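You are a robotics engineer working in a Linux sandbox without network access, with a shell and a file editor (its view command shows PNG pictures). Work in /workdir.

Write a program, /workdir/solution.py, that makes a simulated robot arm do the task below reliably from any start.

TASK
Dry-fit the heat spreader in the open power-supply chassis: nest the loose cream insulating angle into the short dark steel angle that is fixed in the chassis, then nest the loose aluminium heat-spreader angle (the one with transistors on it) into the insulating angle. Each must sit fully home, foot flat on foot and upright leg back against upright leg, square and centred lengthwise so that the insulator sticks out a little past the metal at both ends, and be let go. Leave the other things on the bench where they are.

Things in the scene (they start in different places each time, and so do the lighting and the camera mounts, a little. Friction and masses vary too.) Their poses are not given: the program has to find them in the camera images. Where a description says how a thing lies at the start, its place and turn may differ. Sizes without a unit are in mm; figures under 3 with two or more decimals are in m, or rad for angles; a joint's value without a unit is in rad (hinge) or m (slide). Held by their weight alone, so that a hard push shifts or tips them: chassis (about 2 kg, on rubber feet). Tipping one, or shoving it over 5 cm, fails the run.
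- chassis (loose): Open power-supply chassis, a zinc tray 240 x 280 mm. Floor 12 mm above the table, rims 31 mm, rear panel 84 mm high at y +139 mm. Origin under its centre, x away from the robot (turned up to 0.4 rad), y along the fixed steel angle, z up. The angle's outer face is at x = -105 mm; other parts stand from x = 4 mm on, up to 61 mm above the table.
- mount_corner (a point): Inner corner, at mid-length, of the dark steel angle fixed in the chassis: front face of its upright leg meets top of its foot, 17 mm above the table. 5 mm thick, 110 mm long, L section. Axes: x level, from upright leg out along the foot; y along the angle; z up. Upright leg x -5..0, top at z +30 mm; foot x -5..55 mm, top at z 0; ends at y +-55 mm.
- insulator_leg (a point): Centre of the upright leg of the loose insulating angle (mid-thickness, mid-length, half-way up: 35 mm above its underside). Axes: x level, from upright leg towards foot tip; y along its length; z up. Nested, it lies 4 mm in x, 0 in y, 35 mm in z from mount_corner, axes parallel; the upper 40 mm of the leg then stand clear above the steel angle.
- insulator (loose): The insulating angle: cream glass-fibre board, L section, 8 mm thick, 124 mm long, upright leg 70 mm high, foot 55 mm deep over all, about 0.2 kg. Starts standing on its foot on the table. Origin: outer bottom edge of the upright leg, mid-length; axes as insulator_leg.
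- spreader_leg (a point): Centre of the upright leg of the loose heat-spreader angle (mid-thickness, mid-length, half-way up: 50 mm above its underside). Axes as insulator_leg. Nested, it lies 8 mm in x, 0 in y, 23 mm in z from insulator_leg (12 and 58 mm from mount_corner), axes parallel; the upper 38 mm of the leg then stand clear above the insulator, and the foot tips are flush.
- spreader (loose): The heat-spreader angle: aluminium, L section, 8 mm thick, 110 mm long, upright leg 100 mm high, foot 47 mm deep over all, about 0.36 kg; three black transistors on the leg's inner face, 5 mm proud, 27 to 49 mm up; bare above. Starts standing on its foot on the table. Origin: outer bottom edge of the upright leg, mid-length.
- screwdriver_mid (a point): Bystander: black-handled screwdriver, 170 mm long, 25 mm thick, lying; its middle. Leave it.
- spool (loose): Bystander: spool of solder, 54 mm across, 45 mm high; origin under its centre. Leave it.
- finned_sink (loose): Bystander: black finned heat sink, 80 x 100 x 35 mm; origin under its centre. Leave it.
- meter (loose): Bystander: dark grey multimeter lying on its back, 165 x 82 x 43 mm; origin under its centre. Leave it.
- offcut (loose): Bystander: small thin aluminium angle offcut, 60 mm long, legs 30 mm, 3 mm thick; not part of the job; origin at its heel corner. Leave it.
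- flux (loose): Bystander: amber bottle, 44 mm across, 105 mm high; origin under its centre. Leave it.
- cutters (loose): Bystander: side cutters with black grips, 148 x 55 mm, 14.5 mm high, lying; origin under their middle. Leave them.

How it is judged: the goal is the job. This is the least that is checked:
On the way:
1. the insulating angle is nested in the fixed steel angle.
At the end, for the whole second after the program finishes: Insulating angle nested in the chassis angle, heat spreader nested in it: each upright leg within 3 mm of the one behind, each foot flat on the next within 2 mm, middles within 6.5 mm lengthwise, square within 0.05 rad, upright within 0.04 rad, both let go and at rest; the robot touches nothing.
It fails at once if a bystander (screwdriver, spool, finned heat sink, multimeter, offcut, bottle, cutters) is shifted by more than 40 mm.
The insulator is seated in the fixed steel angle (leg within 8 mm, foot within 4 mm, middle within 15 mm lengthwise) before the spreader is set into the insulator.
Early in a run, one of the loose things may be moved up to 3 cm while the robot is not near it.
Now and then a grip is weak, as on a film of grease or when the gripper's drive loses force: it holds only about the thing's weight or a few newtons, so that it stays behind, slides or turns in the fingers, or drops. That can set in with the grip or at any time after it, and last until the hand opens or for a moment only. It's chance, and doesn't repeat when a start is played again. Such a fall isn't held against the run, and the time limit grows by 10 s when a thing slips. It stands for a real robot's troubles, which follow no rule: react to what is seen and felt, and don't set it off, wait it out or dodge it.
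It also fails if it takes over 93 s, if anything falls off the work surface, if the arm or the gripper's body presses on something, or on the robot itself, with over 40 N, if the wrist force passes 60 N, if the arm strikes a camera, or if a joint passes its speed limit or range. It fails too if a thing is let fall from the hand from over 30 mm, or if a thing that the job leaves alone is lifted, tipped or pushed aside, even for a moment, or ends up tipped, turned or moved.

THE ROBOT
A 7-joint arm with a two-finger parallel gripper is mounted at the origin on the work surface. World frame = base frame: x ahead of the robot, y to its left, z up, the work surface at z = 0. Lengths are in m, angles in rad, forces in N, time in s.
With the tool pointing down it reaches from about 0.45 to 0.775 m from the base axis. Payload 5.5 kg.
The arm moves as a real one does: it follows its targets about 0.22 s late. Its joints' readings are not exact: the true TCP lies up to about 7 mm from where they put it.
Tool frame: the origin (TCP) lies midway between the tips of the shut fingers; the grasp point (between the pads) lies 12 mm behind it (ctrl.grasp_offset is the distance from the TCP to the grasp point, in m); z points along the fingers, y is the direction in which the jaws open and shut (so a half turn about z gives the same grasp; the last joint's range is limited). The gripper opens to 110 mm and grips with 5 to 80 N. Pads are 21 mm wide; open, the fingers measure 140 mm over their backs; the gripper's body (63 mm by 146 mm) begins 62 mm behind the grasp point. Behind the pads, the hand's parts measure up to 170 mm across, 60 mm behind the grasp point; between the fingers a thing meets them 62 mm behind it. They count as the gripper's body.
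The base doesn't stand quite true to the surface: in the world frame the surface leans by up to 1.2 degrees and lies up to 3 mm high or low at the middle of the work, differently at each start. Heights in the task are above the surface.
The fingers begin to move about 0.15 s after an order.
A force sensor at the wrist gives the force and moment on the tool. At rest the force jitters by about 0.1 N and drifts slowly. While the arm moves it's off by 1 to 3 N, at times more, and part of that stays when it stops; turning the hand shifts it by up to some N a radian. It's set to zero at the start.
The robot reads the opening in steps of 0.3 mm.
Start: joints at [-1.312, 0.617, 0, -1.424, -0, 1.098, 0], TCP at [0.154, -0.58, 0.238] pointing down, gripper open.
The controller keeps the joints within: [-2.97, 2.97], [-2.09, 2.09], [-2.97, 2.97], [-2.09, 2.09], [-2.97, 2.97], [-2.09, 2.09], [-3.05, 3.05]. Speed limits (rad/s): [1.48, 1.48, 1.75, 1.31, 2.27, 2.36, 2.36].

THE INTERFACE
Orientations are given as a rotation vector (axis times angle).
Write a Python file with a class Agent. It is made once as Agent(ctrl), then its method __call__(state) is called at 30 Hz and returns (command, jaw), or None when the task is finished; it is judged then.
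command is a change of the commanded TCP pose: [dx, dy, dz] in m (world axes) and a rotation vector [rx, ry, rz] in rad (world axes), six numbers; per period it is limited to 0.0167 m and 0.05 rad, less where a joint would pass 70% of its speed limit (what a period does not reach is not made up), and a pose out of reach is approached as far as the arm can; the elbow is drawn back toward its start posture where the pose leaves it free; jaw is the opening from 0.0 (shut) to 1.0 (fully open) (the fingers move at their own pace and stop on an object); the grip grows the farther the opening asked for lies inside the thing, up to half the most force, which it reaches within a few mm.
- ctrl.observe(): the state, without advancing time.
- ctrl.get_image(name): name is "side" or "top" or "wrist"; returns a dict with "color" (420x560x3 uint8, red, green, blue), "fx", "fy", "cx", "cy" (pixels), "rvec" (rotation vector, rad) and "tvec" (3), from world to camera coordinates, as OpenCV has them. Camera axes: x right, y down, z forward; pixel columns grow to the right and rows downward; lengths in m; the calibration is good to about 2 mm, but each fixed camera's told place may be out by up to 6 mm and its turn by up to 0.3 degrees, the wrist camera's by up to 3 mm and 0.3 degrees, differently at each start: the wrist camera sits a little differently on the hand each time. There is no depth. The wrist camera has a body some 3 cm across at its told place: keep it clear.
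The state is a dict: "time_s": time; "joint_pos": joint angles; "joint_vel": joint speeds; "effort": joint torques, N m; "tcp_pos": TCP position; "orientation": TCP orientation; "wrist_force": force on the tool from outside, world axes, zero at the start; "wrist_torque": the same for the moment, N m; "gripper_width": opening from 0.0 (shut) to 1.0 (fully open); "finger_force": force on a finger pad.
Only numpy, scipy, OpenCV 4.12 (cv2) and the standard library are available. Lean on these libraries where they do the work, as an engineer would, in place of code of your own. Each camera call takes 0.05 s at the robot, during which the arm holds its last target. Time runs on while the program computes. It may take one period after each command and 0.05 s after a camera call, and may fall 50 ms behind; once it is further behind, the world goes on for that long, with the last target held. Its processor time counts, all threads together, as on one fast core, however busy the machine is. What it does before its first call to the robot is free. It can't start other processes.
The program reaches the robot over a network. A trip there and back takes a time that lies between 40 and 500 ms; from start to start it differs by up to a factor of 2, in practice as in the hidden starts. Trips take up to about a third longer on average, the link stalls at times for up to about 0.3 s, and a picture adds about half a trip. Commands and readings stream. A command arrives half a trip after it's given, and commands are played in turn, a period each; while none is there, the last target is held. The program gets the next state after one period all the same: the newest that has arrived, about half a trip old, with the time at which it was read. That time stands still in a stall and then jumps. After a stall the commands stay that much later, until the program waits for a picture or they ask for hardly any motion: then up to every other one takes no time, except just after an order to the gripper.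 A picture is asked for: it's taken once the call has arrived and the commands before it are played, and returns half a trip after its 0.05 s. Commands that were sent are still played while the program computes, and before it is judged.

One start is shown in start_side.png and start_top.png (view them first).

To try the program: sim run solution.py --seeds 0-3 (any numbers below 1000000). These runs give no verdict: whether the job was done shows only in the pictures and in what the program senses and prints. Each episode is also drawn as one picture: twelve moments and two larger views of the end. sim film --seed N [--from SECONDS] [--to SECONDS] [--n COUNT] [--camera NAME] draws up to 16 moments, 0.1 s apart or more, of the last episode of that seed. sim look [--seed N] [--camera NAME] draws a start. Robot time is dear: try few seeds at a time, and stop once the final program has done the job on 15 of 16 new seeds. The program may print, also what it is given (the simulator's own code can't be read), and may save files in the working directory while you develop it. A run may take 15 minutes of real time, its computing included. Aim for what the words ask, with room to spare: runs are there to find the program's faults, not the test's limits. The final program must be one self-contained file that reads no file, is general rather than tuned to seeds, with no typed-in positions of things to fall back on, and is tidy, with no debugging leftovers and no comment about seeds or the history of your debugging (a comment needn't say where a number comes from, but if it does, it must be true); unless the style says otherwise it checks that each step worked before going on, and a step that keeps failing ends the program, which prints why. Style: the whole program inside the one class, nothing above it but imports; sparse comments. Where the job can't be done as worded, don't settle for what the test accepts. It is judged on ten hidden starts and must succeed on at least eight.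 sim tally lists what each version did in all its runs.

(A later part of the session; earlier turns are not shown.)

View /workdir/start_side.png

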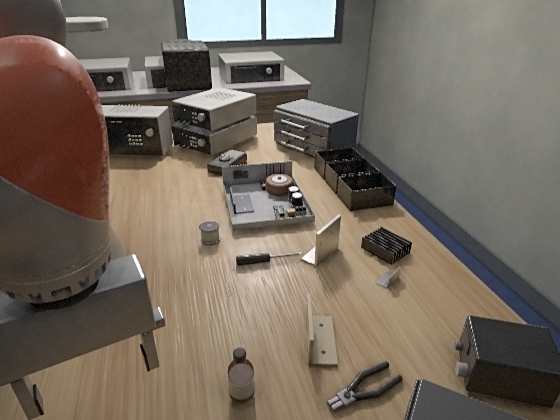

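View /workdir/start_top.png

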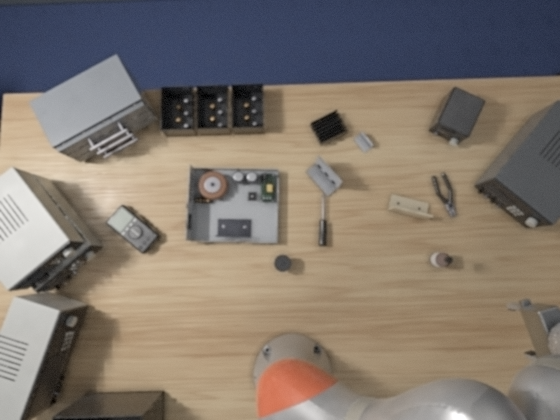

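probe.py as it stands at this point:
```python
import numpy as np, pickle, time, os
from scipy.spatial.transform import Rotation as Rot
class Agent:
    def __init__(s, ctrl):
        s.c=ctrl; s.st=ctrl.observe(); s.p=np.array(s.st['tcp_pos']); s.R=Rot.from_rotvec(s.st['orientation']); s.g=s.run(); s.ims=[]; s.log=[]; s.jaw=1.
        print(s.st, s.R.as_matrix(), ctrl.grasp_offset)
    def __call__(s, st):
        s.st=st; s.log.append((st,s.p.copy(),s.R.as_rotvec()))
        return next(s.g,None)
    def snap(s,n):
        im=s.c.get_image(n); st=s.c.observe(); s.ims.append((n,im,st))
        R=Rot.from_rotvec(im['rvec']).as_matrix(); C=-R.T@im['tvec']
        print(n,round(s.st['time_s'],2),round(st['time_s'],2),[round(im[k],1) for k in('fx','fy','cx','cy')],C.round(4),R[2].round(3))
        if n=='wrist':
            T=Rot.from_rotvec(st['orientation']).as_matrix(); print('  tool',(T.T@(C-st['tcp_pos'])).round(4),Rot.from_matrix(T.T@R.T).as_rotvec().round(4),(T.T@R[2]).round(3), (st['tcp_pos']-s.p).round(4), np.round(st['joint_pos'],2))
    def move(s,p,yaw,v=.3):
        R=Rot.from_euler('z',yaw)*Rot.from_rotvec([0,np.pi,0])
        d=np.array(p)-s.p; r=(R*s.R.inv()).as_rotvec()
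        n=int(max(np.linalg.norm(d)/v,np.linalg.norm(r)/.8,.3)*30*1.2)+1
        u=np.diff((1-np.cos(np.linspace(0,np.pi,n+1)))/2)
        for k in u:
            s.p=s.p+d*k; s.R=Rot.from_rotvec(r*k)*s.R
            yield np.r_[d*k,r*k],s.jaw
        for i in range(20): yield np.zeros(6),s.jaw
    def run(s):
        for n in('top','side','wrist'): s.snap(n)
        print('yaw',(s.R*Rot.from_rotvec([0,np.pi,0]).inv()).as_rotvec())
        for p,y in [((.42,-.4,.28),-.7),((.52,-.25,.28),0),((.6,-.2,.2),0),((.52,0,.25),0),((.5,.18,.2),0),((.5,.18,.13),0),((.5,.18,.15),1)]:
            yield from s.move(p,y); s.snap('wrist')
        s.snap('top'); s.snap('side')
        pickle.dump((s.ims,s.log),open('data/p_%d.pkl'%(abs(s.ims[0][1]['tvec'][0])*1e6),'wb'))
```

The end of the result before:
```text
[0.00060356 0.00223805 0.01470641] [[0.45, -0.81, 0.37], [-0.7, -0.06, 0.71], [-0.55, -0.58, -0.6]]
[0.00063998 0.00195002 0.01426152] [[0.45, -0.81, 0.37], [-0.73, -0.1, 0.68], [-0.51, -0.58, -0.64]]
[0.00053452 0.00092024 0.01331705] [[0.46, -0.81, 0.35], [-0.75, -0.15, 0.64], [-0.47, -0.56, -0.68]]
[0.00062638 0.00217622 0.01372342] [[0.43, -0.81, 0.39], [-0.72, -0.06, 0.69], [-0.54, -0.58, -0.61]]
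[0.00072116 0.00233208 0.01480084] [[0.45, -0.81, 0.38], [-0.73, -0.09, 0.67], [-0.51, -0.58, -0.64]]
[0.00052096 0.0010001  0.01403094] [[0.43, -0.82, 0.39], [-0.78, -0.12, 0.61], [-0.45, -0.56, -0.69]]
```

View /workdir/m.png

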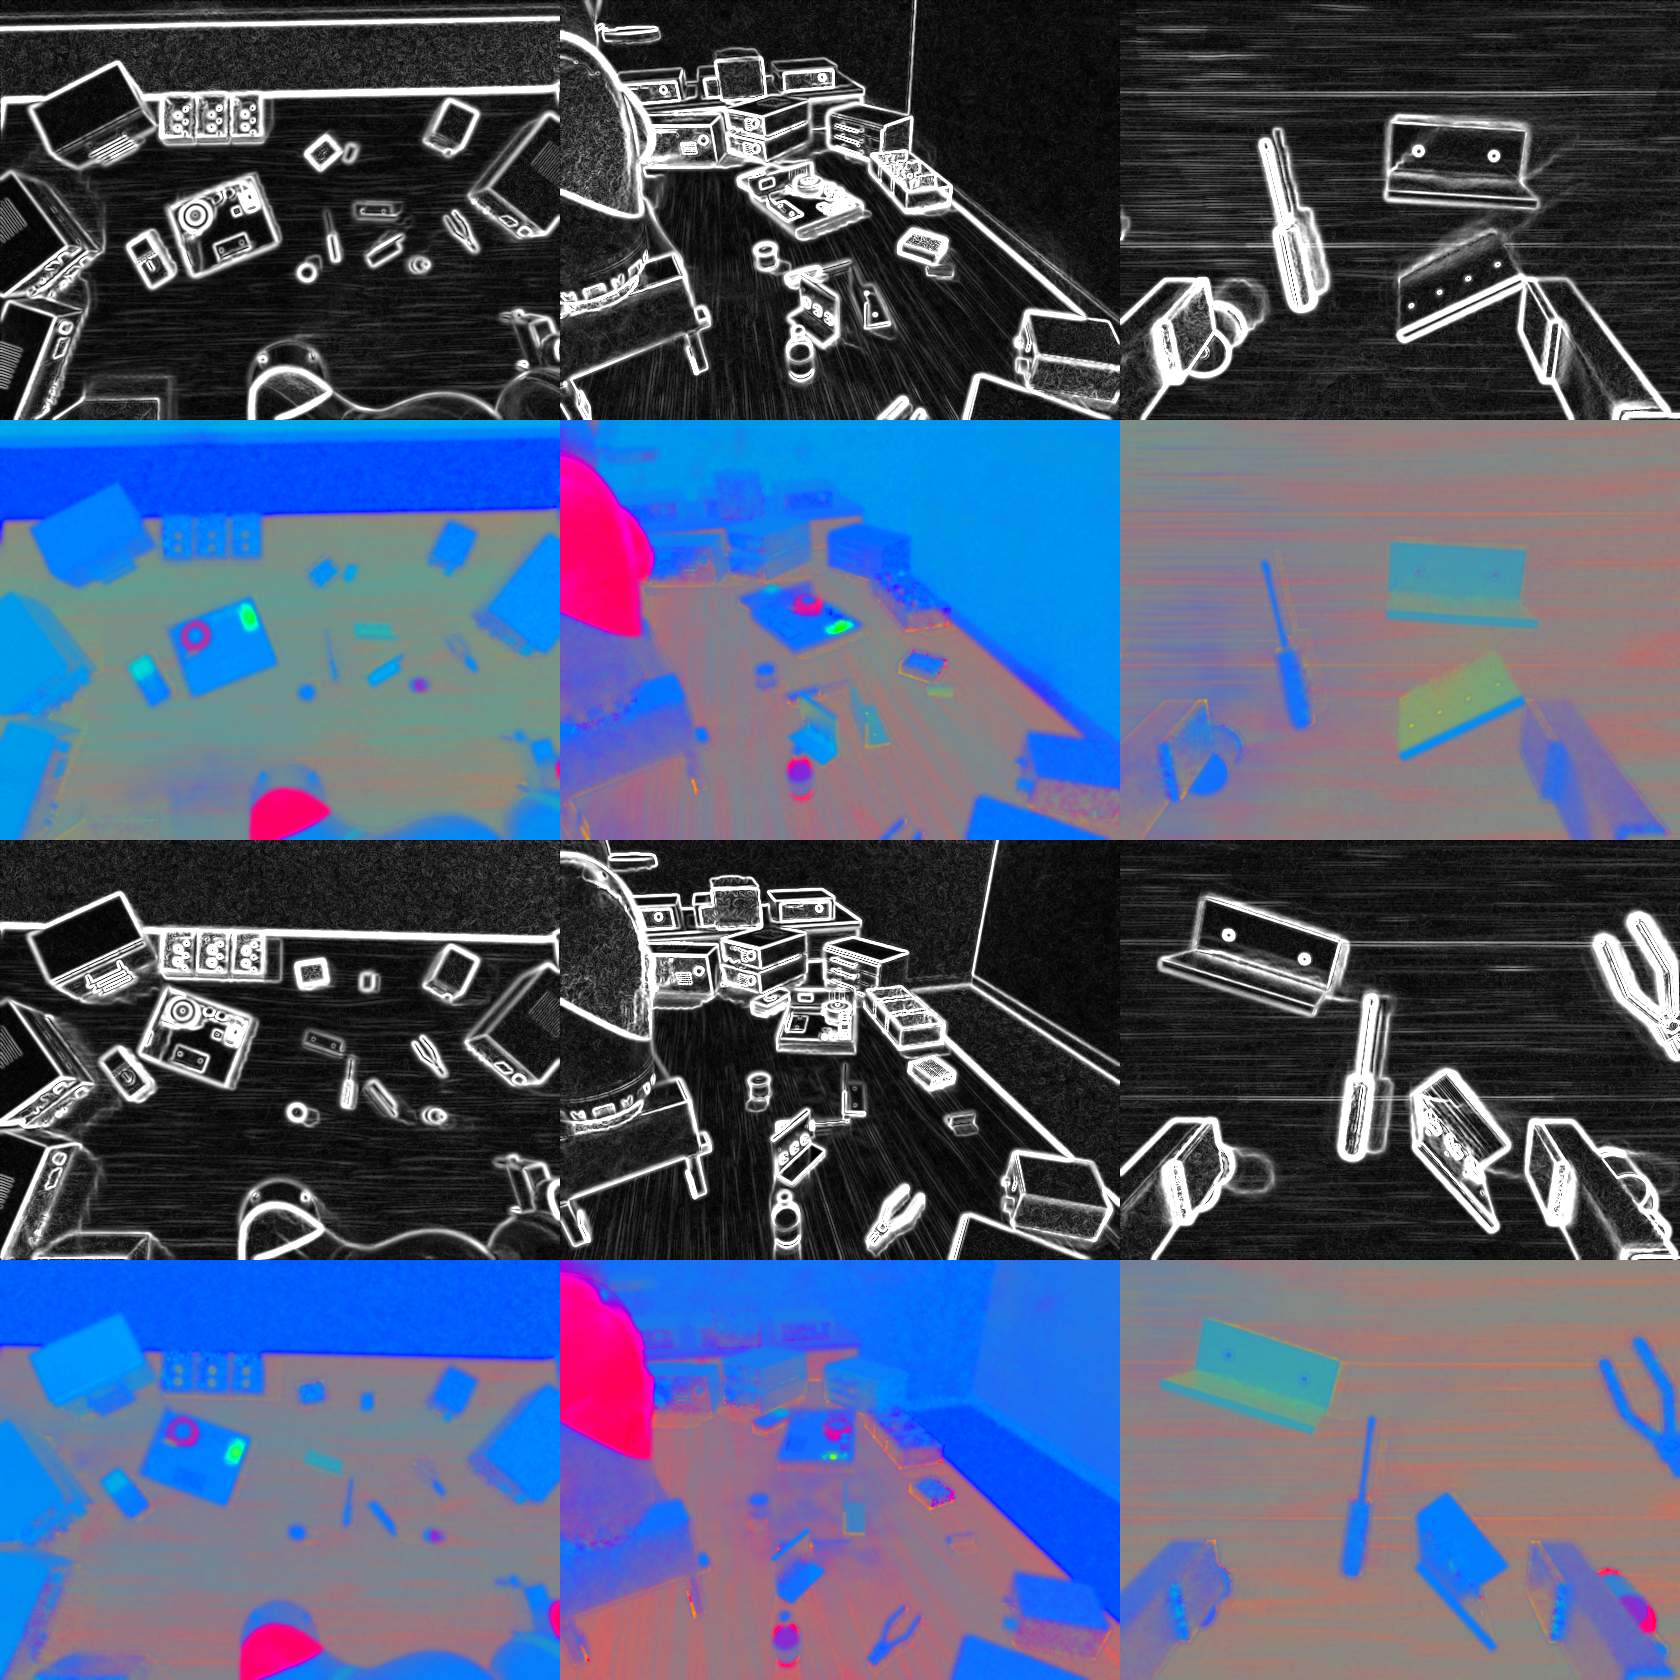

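```bash
cd /workdir; python3 - <<'E'
s=open('probe.py').read()
s=s[:s.index('    def run(s)')]+'''    def run(s):
        for n in('top','side'): s.snap(n)
        for p,y in [((.56,-.25,.33),-.3),((.53,.23,.2),-1.57)]:
            yield from s.move(p,y,.4); s.snap('wrist')
        pickle.dump((s.ims,s.log),open('data/q_%d.pkl'%(abs(s.ims[0][1]['tvec'][0])*1e6),'wb'))
'''
s=s.replace('print(','(')
open('probe2.py','w').write(s)
E
sim run probe2.py --seeds 3-10 | grep ran
cat > vis.py <<'E'
import itertools
from types import SimpleNamespace as NS

import cv2
import numpy as np
from scipy.spatial.transform import Rotation as Rot


class Agent:
    # Log-colour axes (brightness, blue-red, green-magenta), each scaled by the wood grain's contrast.
    WHITEN = np.float32([[.577, .577, .577], [-.73, -.09, .67], [.45, -.81, .38]]) / np.float32([[.012], [.002], [.0007]])
    BINS = 12
#INIT
    # ---- geometry: poses are 4x4 matrices ----

    @staticmethod
    def pose(p=(0, 0, 0), r=(0, 0, 0)):
        T = np.eye(4)
        T[:3, :3], T[:3, 3] = Rot.from_rotvec(r).as_matrix(), p
        return T

    @staticmethod
    def turn(T):
        return Rot.from_matrix(T[:3, :3]).as_rotvec()

    @staticmethod
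    def yaw(T):
        return np.arctan2(-T[0, 1], T[1, 1])

    @staticmethod
    def apply(T, points):
        return points @ T[:3, :3].T + T[:3, 3]

    @staticmethod
    def sample(edges, step):
        points, tangents = [], []
        for a, b in np.array(edges, float):
            length = np.linalg.norm(b - a)
            n = round(length / step)
            points += [a + (b - a) * (i + .5) / n for i in range(n)]
            tangents += [(b - a) / length] * n
        return np.array(points), np.array(tangents)

    def angle(self, name, thick, length, height, depth):
        h = length / 2
        section = [(0, 0), (depth, 0), (depth, thick), (thick, thick), (thick, height), (0, height)]
        edges = [((x, -h, z), (x, h, z)) for x, z in section]
        edges += [((a[0], y, a[1]), (b[0], y, b[1])) for y in (-h, h) for a, b in zip(section, np.roll(section, 1, 0))]
        boxes = [((0, -h, 0), (thick, h, height)), ((0, -h, 0), (depth, h, thick))]
        return NS(name=name, thick=thick, length=length, height=height, depth=depth, edges=np.array(edges),
                  boxes=np.array(boxes), fine=self.sample(edges, .003), coarse=self.sample(edges, .015), T=None)

    def tray(self):
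        """The chassis with its steel angle, in the frame of the mount corner."""
        steel = self.angle("steel", .005, .110, .035, .060)
        heel = np.array([-.005, 0, -.005])
        x0, x1, y, floor, rim, panel = -.020, .220, .140, -.005, .014, .067
        edges = [((x0, -y, rim), (x0, y, rim)), ((x1, -y, rim), (x1, y, rim)), ((x0, -y, rim), (x1, -y, rim)),
                 ((x0, y, panel), (x1, y, panel)), ((x0, y, rim), (x0, y, panel)), ((x1, y, rim), (x1, y, panel))]
        boxes = [((x0, -y, floor), (x0 + .002, y, rim)), ((x0, y - .002, floor), (x1, y, panel))]
        inner = steel.edges + heel
        fine, coarse = (tuple(map(np.vstack, zip(self.sample(inner, step), self.sample(edges, 2 * step))))
                        for step in (.003, .012))
        return NS(name="chassis", boxes=np.vstack([steel.boxes + heel, boxes]), fine=fine, coarse=coarse, T=None)

    @staticmethod
    def hidden(points, eye, boxes):
        ray = eye - points
        ray = np.where(np.abs(ray) < 1e-9, 1e-9, ray)
        out = np.zeros(ray.shape[:-1], bool)
        for lo, hi in boxes:
            a, b = (lo + 2e-5 - points) / ray, (hi - 2e-5 - points) / ray
            out |= np.minimum(a, b).max(-1).clip(0) < np.maximum(a, b).min(-1).clip(None, 1)
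        return out

    # ---- vision ----

    def view(self, image, blockers=()):
        T = self.pose(np.ravel(image["tvec"]), np.ravel(image["rvec"]))
        K = np.array([[image["fx"], 0, image["cx"]], [0, image["fy"], image["cy"]], [0, 0, 1]])
        colour = cv2.transform(np.log(image["color"].astype(np.float32) + 20), self.WHITEN)
        colour = cv2.GaussianBlur(colour, (0, 0), .7)
        gx, gy = (cv2.Scharr(colour, -1, i, 1 - i, scale=1 / 32) for i in (1, 0))
        return NS(P=K @ T[:3], eye=np.linalg.inv(T)[:3, 3], rgb=image["color"], gx=gx, gy=gy,
                  size=np.array(gx.shape[1::-1]), blockers=list(blockers), maps=None)

    @staticmethod
    def project(view, points):
        q = points @ view.P[:, :3].T + view.P[:, 3]
        return q[..., :2] / np.maximum(q[..., 2:], 1e-3)

    def edge_maps(self, view):
        """Nearness to an edge, per edge direction, less what the local clutter gives by chance."""
        if view.maps is None:
            xx, yy, xy = (np.einsum("ijk,ijk->ij", a, b)
                          for a, b in ((view.gx, view.gx), (view.gy, view.gy), (view.gx, view.gy)))
            theta = .5 * np.arctan2(2 * xy, xx - yy)
            size = 20 * np.sqrt(np.hypot(2 * xy, xx - yy))
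            edge = cv2.Canny(np.int16(size * np.cos(theta)), np.int16(size * np.sin(theta)), 50, 100, L2gradient=True) > 0
            maps = []
            for k in range(self.BINS):
                along = edge & (np.cos(2 * (theta - k * np.pi / self.BINS)) > np.cos(.55))
                distance = cv2.distanceTransform(np.uint8(~along), cv2.DIST_L2, 3)
                near = np.exp(-np.minimum(distance, 20) ** 2 / 14)
                maps.append(near - cv2.blur(near, (31, 31)))
            view.maps = np.array(maps)
            view.maps[:, [0, -1]] = view.maps[:, :, [0, -1]] = 0
        return view.maps

    def search(self, model, views, tiles, rest, yaws, count=8):
        """Best distinct poses of a model lying as `rest`, over 60 mm tiles of the bench."""
        points, tangents = model.coarse
        steps = np.arange(-.0275, .03, .005)
        shifts = np.float32(list(itertools.product(steps, steps)))
        bases = np.array([self.pose(r=(0, 0, a)) @ rest for a in yaws])
        R = bases[:, :3, :3]
        turned, along = points @ R.mT + bases[:, None, :3, 3], tangents @ R.mT
        found = []
        for tile in tiles:
            centre = np.r_[tile, 0]
            world = turned + centre
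            score = 0
            for view in views:
                maps = self.edge_maps(view)
                eye = (view.eye - centre - bases[:, None, :3, 3]) @ R
                uv = self.project(view, world)
                d, jx, jy = (np.float32(self.project(view, world + 1e-3 * e) - uv) for e in (along, *np.eye(3)[:2]))
                weight = ~self.hidden(points, eye, model.boxes) * np.hypot(d[..., 0], d[..., 1])
                bins = np.int32(np.rint(np.arctan2(d[..., 0], -d[..., 1]) * self.BINS / np.pi)) % self.BINS
                at = np.stack([jx, jy, np.float32(uv + .5)], -1).transpose(2, 0, 1, 3).reshape(-1, 3)
                u, v = np.int32(at @ np.float32(np.c_[1e3 * shifts, np.ones(len(shifts))].T)).reshape(2, *bins.shape, -1)
                w, h = map(int, view.size)
                index = (bins[..., None] * h + v.clip(0, h - 1)) * w + u.clip(0, w - 1)
                score = score + (weight[:, None] @ maps.take(index))[:, 0] / weight.sum(1)[:, None]
            for a in np.argsort(-score.max(1))[:6]:
                s = score[a].argmax()
                found.append((score[a, s] / len(views), a, tile + shifts[s]))
        best = []
        for score, a, xy in sorted(found, key=lambda f: -f[0]):
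            T = self.pose((*xy, 0)) @ bases[a]
            if all(np.abs(self.apply(T, points) - self.apply(U, points)).max() > .02 for _, U in best):
                best.append((score, T))
            if len(best) == count:
                break
        return best

    def matches(self, model, T, view, blockers, reach):
        """For each visible model edge point: pixel offset to the image edge, whether there is one, and the Jacobian."""
        points, tangents = model.fine
        world = self.apply(T, points)
        uv = self.project(view, world)
        seen = ((uv > 3) & (uv < view.size - 4)).all(1)
        for boxes, U in [(model.boxes, T), *view.blockers, *blockers]:
            back = np.linalg.inv(U)
            seen &= ~self.hidden(self.apply(back, world), self.apply(back, view.eye), boxes)
        if not seen.any():
            return np.zeros(0), np.zeros(0, bool), np.zeros((0, 6)), np.zeros(0)
        points, tangents, world, uv = points[seen], tangents[seen], world[seen], uv[seen]
        slope = np.stack([(self.project(view, world + 1e-4 * e) - uv) / 1e-4 for e in T[:3, :3].T], -1)
        along = np.einsum("nij,nj->ni", slope, tangents)
        extent = np.linalg.norm(along, axis=1)
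        along /= extent[:, None] + 1e-9
        normal = along[:, ::-1] * (-1, 1)
        offsets = np.arange(-reach - .5, reach + .75, .5)
        profile = 0
        for s in (-1.5, 0, 1.5):
            at = np.float32((uv + s * along)[:, None] + normal[:, None] * offsets[:, None])
            gx, gy = (cv2.remap(g, at, None, cv2.INTER_CUBIC) for g in (view.gx, view.gy))
            profile = profile + np.stack([gx, gy], -1) / 3
        across, lengthwise = (np.linalg.norm(np.einsum("nkcj,nj->nkc", profile, d), axis=2) for d in (normal, along))
        left, mid, right = across[:, :-2], across[:, 1:-1], across[:, 2:]
        peak = (mid >= left) & (mid > right) & (mid > 2.5) & (mid > 2 * lengthwise[:, 1:-1])
        merit = peak * np.sqrt(np.minimum(mid, 30)) * np.exp(-(offsets[1:-1] / reach) ** 2)
        pick = np.arange(len(uv)), merit.argmax(1)
        bend = np.minimum(left[pick] - 2 * mid[pick] + right[pick], -1e-6)
        error = offsets[1:-1][pick[1]] + np.clip(.25 * (left[pick] - right[pick]) / bend, -.25, .25)
        J = np.einsum("ni,nij->nj", normal, slope)
        return error, peak[pick], np.c_[J, np.cross(points, J)], np.minimum(extent * .003 / 4, 1)

    def fit(self, model, T, views, blockers=(), prior=None, sigma=(.03, .03, .006, .015, .015, .3), reaches=(8, 6, 4, 3, 2, 2)):
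        """Refine a pose on the image edges. Returns it and the share of the visible outline that matches."""
        prior = T if prior is None else prior
        stiffness = np.diag(1 / np.square(sigma))
        for reach in reaches:
            error, found, J, extent = map(np.concatenate, zip(*(self.matches(model, T, v, blockers, reach) for v in views)))
            if found.sum() < 15:
                return T, 0.
            D = np.linalg.inv(T) @ prior
            pull, step = stiffness @ np.r_[D[:3, 3], self.turn(D)], np.zeros(6)
            for _ in range(5):
                w = .3 * found * extent / (1 + ((error - J @ step) / (.3 * reach)) ** 2) * (2 / reach) ** 2
                step = np.linalg.solve(J.T * w @ J + stiffness, J.T @ (w * error) + pull)
            T = T @ self.pose(step[:3], step[3:])
        return T, np.average(found & (np.abs(error - J @ step) < 1), weights=extent)
E
cat > t1.py <<'E'
import pickle,glob,time,cv2,numpy as np,itertools
from vis import Agent
cv2.setNumThreads(1)
A=Agent()
ins=A.angle('ins',.008,.124,.07,.055); spr=A.angle('spr',.008,.11,.1,.047); ch=A.tray()
def draw(img,v,m,T,col,k=1):
    P=m.fine[0]; h=A.hidden(P,A.apply(np.linalg.inv(T),v.eye),m.boxes)
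    for u in A.project(v,A.apply(T,P[~h])):
        u=np.rint((u+.5)*k-.5).astype(int)
        if 0<=u[0]<img.shape[1] and 0<=u[1]<img.shape[0]: cv2.circle(img,tuple(map(int,u)),k//2,col,-1)
tiles=[np.array(t) for t in itertools.product(np.arange(.3,.82,.06),np.arange(-.6,.61,.06)) if .38<np.hypot(*t)<.82]
if __name__=='__main__':
  out=[]
  for f in sorted(glob.glob('data/[pq]_*')):
    ims,log=pickle.load(open(f,'rb'))
    V=[A.view(ims[i][1]) for i in ((0,1,4,7) if 'p_' in f else (0,1,2,3))]
    I=[v.rgb[...,::-1].copy() for v in V]
    print(f,len(tiles))
    for m,col in((ins,(0,0,255)),(spr,(255,0,0)),(ch,(0,255,0))):
        t=time.process_time()
        c=A.search(m,V[:2],tiles,A.pose((0,0,.017 if m is ch else 0)),np.arange(-.5,.51,.04) if m is ch else np.arange(0,6.28,.1),4)
        t1=time.process_time()
        w=V[3] if m is ch else V[2]
        r=[A.fit(m,T,[w],reaches=(14,10,8,6,4,3,2,2)) for s,T in c]
        T=max(r,key=lambda a:a[1])[0]
        print(' ',m.name,round(t1-t,2),round(time.process_time()-t1,2),[round(float(s),2) for s,T in c],[round(float(q),2) for T,q in r],T[:3,3].round(4),(T[:3,3]-c[0][1][:3,3]).round(3),T[:2,2].round(3),A.yaw(T).round(2))
        for i in(0,1): draw(I[i],V[i],m,c[0][1],col)
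        for i in(2,3): draw(I[i],V[i],m,T,col)
    out.append(np.hstack(I[2:]))
  cv2.imwrite('m.png',np.vstack([np.hstack(out[i:i+2]) for i in range(0,10,2)]))
E
OMP_NUM_THREADS=1 OPENBLAS_NUM_THREADS=1 python3 t1.py
```

View /workdir/m.png

```text
seed 3: ran (7.22 s)
seed 4: ran (7.73 s)
seed 5: ran (7.44 s)
seed 6: ran (7.4 s)
seed 7: ran (7.38 s)
seed 8: ran (7.37 s)
seed 9: ran (7.12 s)
seed 10: ran (7.83 s)
data/p_39484.pkl 151
  ins 2.91 0.05 [0.31, 0.3, 0.28, 0.28] [0.37, 0.35, 0.0, 0.0] [ 4.941e-01 -3.091e-01 -1.000e-04] [-0.008 -0.017 -0.   ] [ 0.    -0.007] -0.14
  spr 2.79 0.02 [0.36, 0.29, 0.29, 0.27] [0.84, 0.0, 0.0, 0.0] [ 0.4104 -0.3068  0.0041] [-0.007  0.001  0.004] [0.008 0.001] -2.64
  chassis 1.48 0.15 [0.37, 0.34, 0.28, 0.27] [0.73, 0.73, 0.54, 0.73] [0.393  0.1636 0.0221] [ 0.001 -0.004  0.005] [-0.003  0.005] 0.36
data/p_5837.pkl 151
  ins 2.51 0.11 [0.52, 0.34, 0.34, 0.34] [0.89, 0.54, 0.76, 0.0] [ 5.284e-01 -1.287e-01 -3.000e-04] [-0.009 -0.001 -0.   ] [ 0.01  -0.007] -0.31
  spr 2.33 0.08 [0.44, 0.36, 0.35, 0.33] [0.86, 0.0, 0.64, 0.0] [ 0.3615 -0.3044 -0.004 ] [-0.011 -0.002 -0.004] [-0.    -0.009] -0.9
  chassis 1.79 0.12 [0.45, 0.34, 0.28, 0.28] [0.35, 0.56, 0.81, 0.94] [0.4806 0.3345 0.0209] [-0.002  0.022  0.004] [-0.006  0.001] -0.33
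data/q_21582.pkl 151
  ins 2.26 0.09 [0.48, 0.42, 0.38, 0.34] [0.8, 0.81, 0.46, 0.37] [ 0.4971 -0.2908  0.0013] [-0.     0.002  0.001] [ 0.006 -0.001] 0.23
  spr 2.02 0.05 [0.48, 0.33, 0.31, 0.29] [0.54, 0.57, 0.0, 0.0] [ 0.5065 -0.2957 -0.0028] [ 0.129  0.017 -0.003] [0.006 0.005] 0.22
  chassis 1.62 0.15 [0.38, 0.31, 0.3, 0.21] [0.5, 0.49, 0.41, 0.31] [0.4931 0.1685 0.0207] [0.001 0.001 0.004] [-0.005  0.002] -0.27
data/q_24811.pkl 151
  ins 2.31 0.07 [0.37, 0.36, 0.35, 0.33] [0.0, 0.59, 0.82, 0.0] [ 0.3366 -0.2709 -0.0031] [-0.106 -0.473 -0.003] [-0.005 -0.002] -0.32
  spr 1.97 0.02 [0.46, 0.36, 0.33, 0.31] [0.79, 0.0, 0.0, 0.0] [ 0.6123 -0.303  -0.0043] [-0.    -0.    -0.004] [-0.001 -0.008] 3.05
  chassis 1.61 0.23 [0.4, 0.31, 0.24, 0.23] [0.45, 0.37, 0.35, 0.26] [0.4813 0.2915 0.0086] [-0.001 -0.006 -0.008] [0.007 0.004] -0.15
data/q_26506.pkl 151
  ins 2.52 0.03 [0.41, 0.32, 0.31, 0.31] [0.89, 0.0, 0.0, 0.0] [ 0.5789 -0.1968  0.0024] [0.001 0.001 0.002] [0.005 0.002] -0.23
  spr 2.15 0.04 [0.43, 0.33, 0.33, 0.33] [0.9, 0.0, 0.0, 0.0] [ 0.393  -0.2848  0.003 ] [-0.005 -0.002  0.003] [0.008 0.006] -1.07
  chassis 1.72 0.16 [0.45, 0.38, 0.38, 0.24] [0.85, 0.67, 0.47, 0.29] [0.5211 0.2129 0.0212] [ 0.004 -0.005  0.004] [ 0.001 -0.001] -0.33
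data/q_26835.pkl 151
  ins 2.49 0.11 [0.43, 0.31, 0.31, 0.3] [0.86, 0.32, 0.38, 0.49] [ 0.5761 -0.3107  0.0018] [-0.001  0.002  0.002] [-0.014  0.001] -0.24
  spr 1.91 0.05 [0.5, 0.34, 0.33, 0.3] [0.83, 0.0, 0.31, 0.0] [ 0.5007 -0.3351 -0.0056] [-0.002  0.007 -0.006] [-0.004 -0.002] 2.31
  chassis 1.44 0.14 [0.36, 0.29, 0.21, 0.21] [0.72, 0.65, 0.79, 0.72] [0.4447 0.2038 0.0174] [0.002 0.006 0.   ] [-0.014 -0.009] 0.07
data/q_3232.pkl 151
  ins 2.02 0.07 [0.49, 0.32, 0.31, 0.31] [0.95, 0.0, 0.37, 0.37] [ 0.4953 -0.2668  0.0021] [-0.002 -0.004  0.002] [0.018 0.002] 0.24
  spr 2.02 0.05 [0.42, 0.35, 0.34, 0.33] [0.76, 0.79, 0.0, 0.0] [ 0.5045 -0.2718 -0.004 ] [ 0.107  0.031 -0.004] [0.008 0.007] 0.24
  chassis 1.63 0.09 [0.41, 0.36, 0.3, 0.25] [0.79, 0.89, 0.43, 0.32] [0.4486 0.1395 0.0182] [ 0.001 -0.003  0.001] [-0.008 -0.006] -0.27
data/q_35519.pkl 151
  ins 2.24 0.07 [0.48, 0.33, 0.31, 0.29] [0.92, 0.33, 0.87, 0.0] [ 0.4505 -0.2478  0.0032] [-0.017  0.015  0.003] [0.    0.001] 0.29
  spr 1.96 0.06 [0.47, 0.35, 0.29, 0.27] [0.96, 0.64, 0.75, 0.0] [ 0.6627 -0.2568 -0.0069] [ 0.     0.001 -0.007] [0.006 0.002] 1.67
  chassis 1.55 0.15 [0.4, 0.36, 0.26, 0.22] [0.76, 0.75, 0.5, 0.5] [0.4418 0.1889 0.0182] [-0.001 -0.004  0.001] [0.    0.005] 0.21
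data/q_3886.pkl 151
  ins 2.27 0.06 [0.37, 0.33, 0.32, 0.31] [0.84, 0.44, 0.0, 0.2] [ 0.4409 -0.2579  0.0051] [-0.007 -0.005  0.005] [-0.005  0.001] -0.12
  spr 1.86 0.07 [0.5, 0.39, 0.33, 0.31] [0.91, 0.32, 0.0, 0.6] [ 0.596  -0.3626  0.004 ] [-0.001 -0.     0.004] [0.008 0.005] 1.33
  chassis 1.6 0.07 [0.43, 0.35, 0.25, 0.23] [0.87, 0.87, 0.52, 0.0] [0.4827 0.1177 0.0209] [0.    0.    0.004] [-0.019  0.003] -0.11
data/q_7496.pkl 151
  ins 2.18 0.07 [0.42, 0.34, 0.33, 0.31] [0.86, 0.25, 0.0, 0.0] [ 0.5806 -0.1996  0.0021] [0.013 0.008 0.002] [0.002 0.001] -0.15
  spr 2.22 0.1 [0.53, 0.37, 0.33, 0.3] [0.83, 0.82, 0.47, 0.28] [ 0.3643 -0.2547  0.0029] [-0.003  0.008  0.003] [-0.002  0.005] 1.96
  chassis 1.49 0.09 [0.44, 0.34, 0.3, 0.21] [0.89, 0.37, 0.38, 0.24] [0.4752 0.1034 0.0224] [0.003 0.001 0.005] [0.009 0.001] 0.19
```

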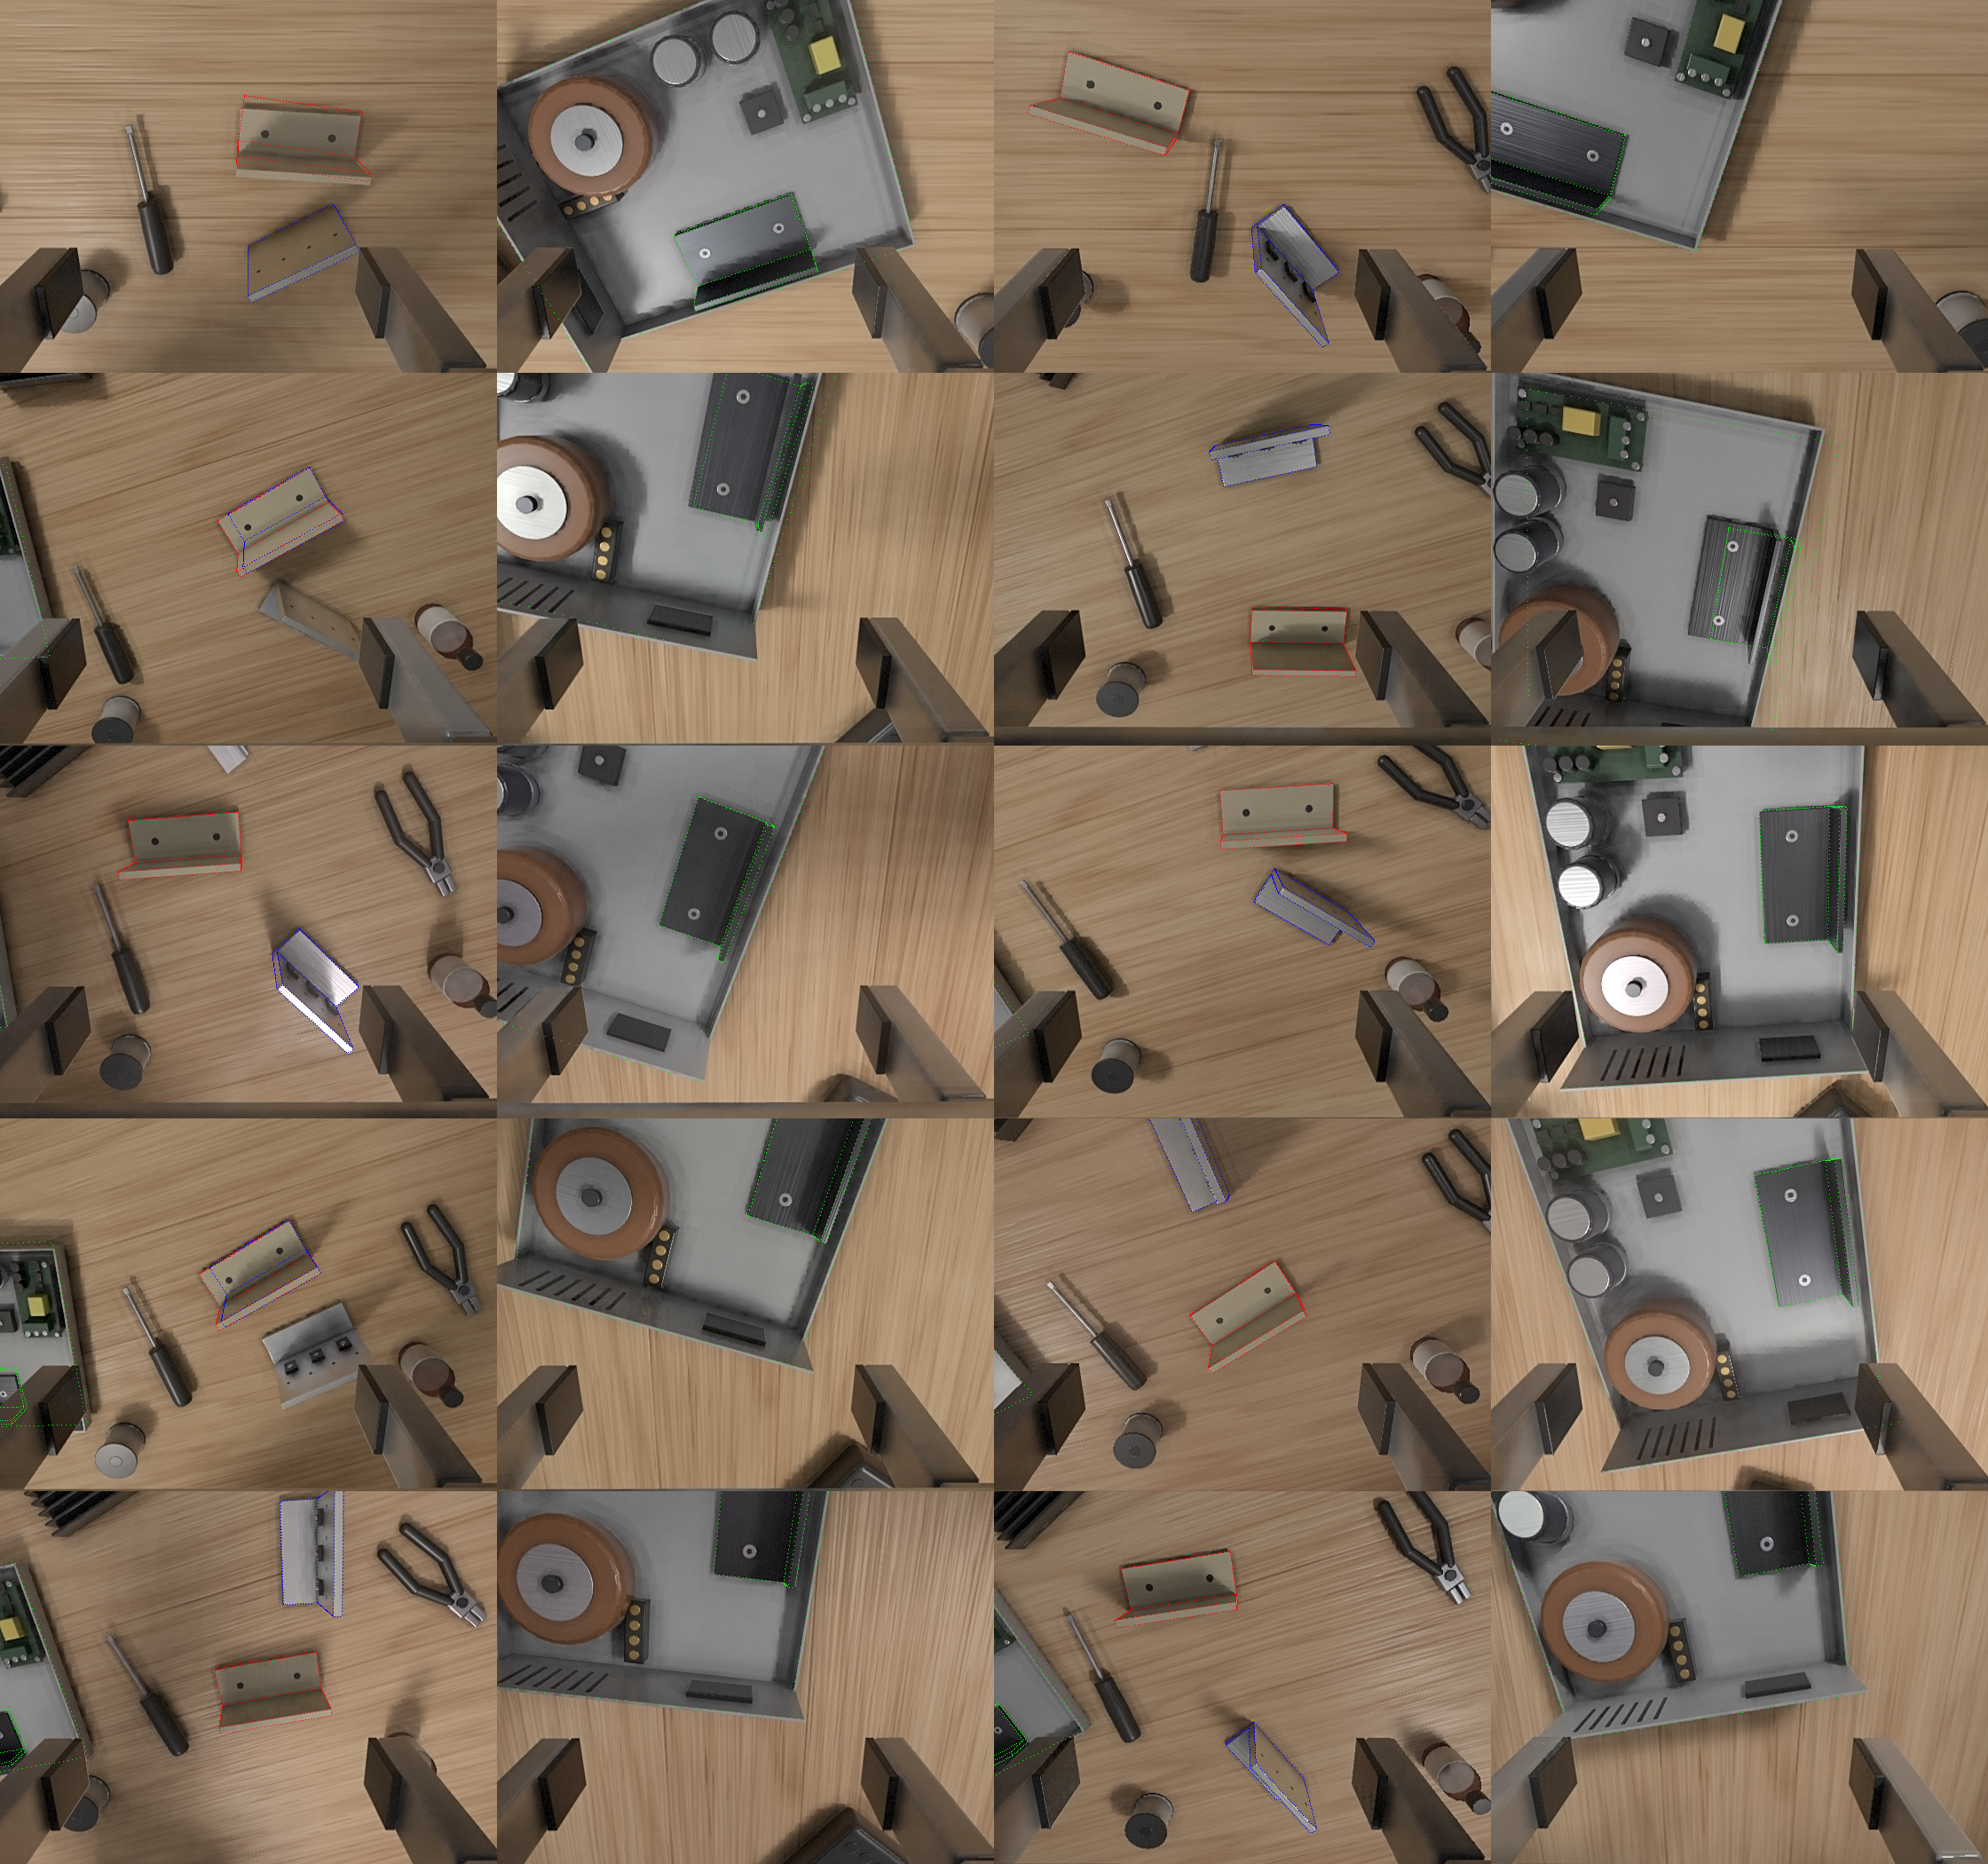

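```bash
cd /workdir; cat > t2.py <<'E'
from t1 import *
def chroma(v,pts):
    c=cv2.transform(np.log(v.rgb.astype(np.float32)+2),np.float32([[1,0,-1],[-1,2,-1],[0,1,0]]))
    u=np.rint(A.project(v,pts)).astype(int).clip(0,[559,419]); m=np.median(c[u[:,1],u[:,0]],0)
    return '(%5.2f %5.2f %3.1f)'%tuple(m)
G={}
for f in sorted(glob.glob('data/[pq]_*')):
    ims,log=pickle.load(open(f,'rb'))
    V=[A.view(ims[i][1]) for i in ((0,1,4,7) if 'p_' in f else (0,1,2,3))]
    wood=np.array([(x,y,0) for x in np.arange(.35,.7,.02) for y in np.arange(-.4,-.1,.02)])
    print(f,'\n wood',*[chroma(v,wood) for v in V[:3]])
    for m in(ins,spr):
        t=time.process_time()
        c=A.search(m,V[:3],[t for t in tiles if -.45<t[1]<-.05],A.pose(),np.arange(0,6.28,.1),4)
        T,q=A.fit(m,c[0][1],V[2:3]); G[f,m.name]=T
        foot=A.apply(T,np.array([(x,y,.008) for x in(.02,.03,.04) for y in np.linspace(-.045,.045,7)]))
        top=A.apply(T,np.array([(.004,y,m.height) for y in np.linspace(-.045,.045,7)]))
        print(' ',m.name,*[chroma(v,foot) for v in V[:3]],'top',chroma(V[2],top),round(q,2),[round(float(s),2) for s,T in c])
pickle.dump(G,open('data/G.pk','wb'))
E
python3 t2.py
```

```text
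data/p_39484.pkl 
 wood ( 0.35  0.08 5.1) ( 0.39  0.06 4.9) ( 0.41  0.06 4.9)
  ins ( 0.21  0.09 4.9) ( 0.23  0.06 4.7) ( 0.26  0.07 4.7) top ( 0.40  0.09 4.4) 0.35 [0.22, 0.2, 0.18, 0.18]
  spr ( 0.01  0.05 5.1) ( 0.00  0.03 4.7) ( 0.46  0.11 4.6) top ( 0.03  0.02 4.8) 0.84 [0.31, 0.2, 0.18, 0.18]
data/p_5837.pkl 
 wood ( 0.38  0.06 4.9) ( 0.38  0.03 5.0) ( 0.43  0.07 4.8)
  ins ( 0.21  0.07 4.9) ( 0.18  0.03 5.1) ( 0.22  0.07 4.9) top ( 0.22  0.07 4.9) 0.89 [0.38, 0.26, 0.23, 0.22]
  spr ( 0.09  0.00 4.7) ( 0.02 -0.02 5.3) ( 0.00  0.00 4.7) top ( 0.01  0.00 4.9) 0.86 [0.35, 0.31, 0.21, 0.2]
data/q_21582.pkl 
 wood ( 0.37  0.04 5.0) ( 0.40  0.05 5.1) ( 0.44  0.07 4.8)
  ins ( 0.19  0.06 5.1) ( 0.39  0.07 4.7) ( 0.23  0.10 4.9) top ( 0.22  0.09 4.9) 0.8 [0.46, 0.3, 0.27, 0.26]
  spr (-0.01 -0.01 4.7) ( 0.36  0.05 4.8) ( 0.36  0.05 4.6) top ( 0.03  0.01 4.5) 0.54 [0.32, 0.25, 0.21, 0.2]
data/q_24811.pkl 
 wood ( 0.33  0.07 4.9) ( 0.35  0.04 4.9) ( 0.40  0.07 4.8)
  ins ( 0.18  0.09 4.8) ( 0.18  0.05 4.9) ( 0.25  0.10 4.7) top ( 0.25  0.08 4.9) 0.82 [0.38, 0.27, 0.27, 0.19]
  spr (-0.03  0.04 4.9) (-0.01  0.01 4.9) ( 0.01  0.02 4.9) top ( 0.01  0.02 4.9) 0.79 [0.39, 0.23, 0.21, 0.2]
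data/q_26506.pkl 
 wood ( 0.38  0.04 4.9) ( 0.41  0.02 4.9) ( 0.40  0.03 4.8)
  ins ( 0.21  0.08 4.8) ( 0.26  0.07 4.8) ( 0.24  0.08 4.5) top ( 0.22  0.07 5.0) 0.89 [0.36, 0.24, 0.21, 0.21]
  spr ( 0.08 -0.03 5.1) ( 0.09 -0.08 4.6) ( 0.03 -0.05 5.0) top ( 0.00  0.00 5.5) 0.9 [0.39, 0.25, 0.21, 0.19]
data/q_26835.pkl 
 wood ( 0.36  0.06 5.0) ( 0.36  0.03 5.0) ( 0.43  0.06 4.8)
  ins ( 0.20  0.08 5.0) ( 0.08  0.02 5.3) ( 0.24  0.08 4.8) top ( 0.23  0.08 4.9) 0.95 [0.38, 0.26, 0.25, 0.23]
  spr ( 0.02  0.01 5.0) ( 0.14  0.01 5.2) ( 0.02  0.00 4.8) top ( 0.03  0.00 4.8) 0.83 [0.42, 0.24, 0.22, 0.22]
data/q_3232.pkl 
 wood ( 0.38  0.05 4.9) ( 0.41  0.05 5.0) ( 0.44  0.07 4.8)
  ins ( 0.21  0.07 4.8) ( 0.35  0.06 4.9) ( 0.25  0.10 4.7) top ( 0.25  0.09 5.0) 0.95 [0.43, 0.24, 0.24, 0.23]
  spr ( 0.00 -0.01 5.0) ( 0.22 -0.00 4.9) ( 0.01  0.00 4.6) top ( 0.04  0.01 4.8) 0.66 [0.36, 0.26, 0.23, 0.21]
data/q_35519.pkl 
 wood ( 0.39  0.02 5.0) ( 0.42  0.00 4.9) ( 0.43  0.02 4.7)
  ins ( 0.21  0.08 5.1) ( 0.29  0.04 5.0) ( 0.25  0.08 4.9) top ( 0.39  0.10 4.5) 0.3 [0.29, 0.26, 0.25, 0.23]
  spr ( 0.05 -0.01 5.0) ( 0.46  0.00 4.6) ( 0.07 -0.01 4.8) top ( 0.07 -0.02 4.8) 0.96 [0.39, 0.27, 0.25, 0.2]
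data/q_3886.pkl 
 wood ( 0.35  0.03 4.8) ( 0.43  0.02 4.8) ( 0.39  0.03 4.8)
  ins ( 0.21  0.07 4.7) ( 0.26  0.06 4.8) ( 0.26  0.08 4.6) top ( 0.22  0.06 5.0) 0.84 [0.32, 0.29, 0.24, 0.23]
  spr ( 0.03  0.00 4.8) ( 0.46  0.02 4.6) ( 0.03 -0.01 5.0) top ( 0.03 -0.01 5.1) 0.91 [0.47, 0.28, 0.23, 0.21]
data/q_7496.pkl 
 wood ( 0.36  0.04 4.9) ( 0.42  0.01 4.9) ( 0.41  0.04 4.8)
  ins ( 0.21  0.09 4.8) ( 0.27  0.05 4.9) ( 0.26  0.10 4.3) top ( 0.43  0.04 4.7) 0.6 [0.27, 0.23, 0.22, 0.21]
  spr (-0.01  0.04 5.1) ( 0.42  0.05 4.8) ( 0.34  0.07 4.8) top ( 0.01  0.04 5.0) 0.82 [0.43, 0.29, 0.25, 0.25]
```

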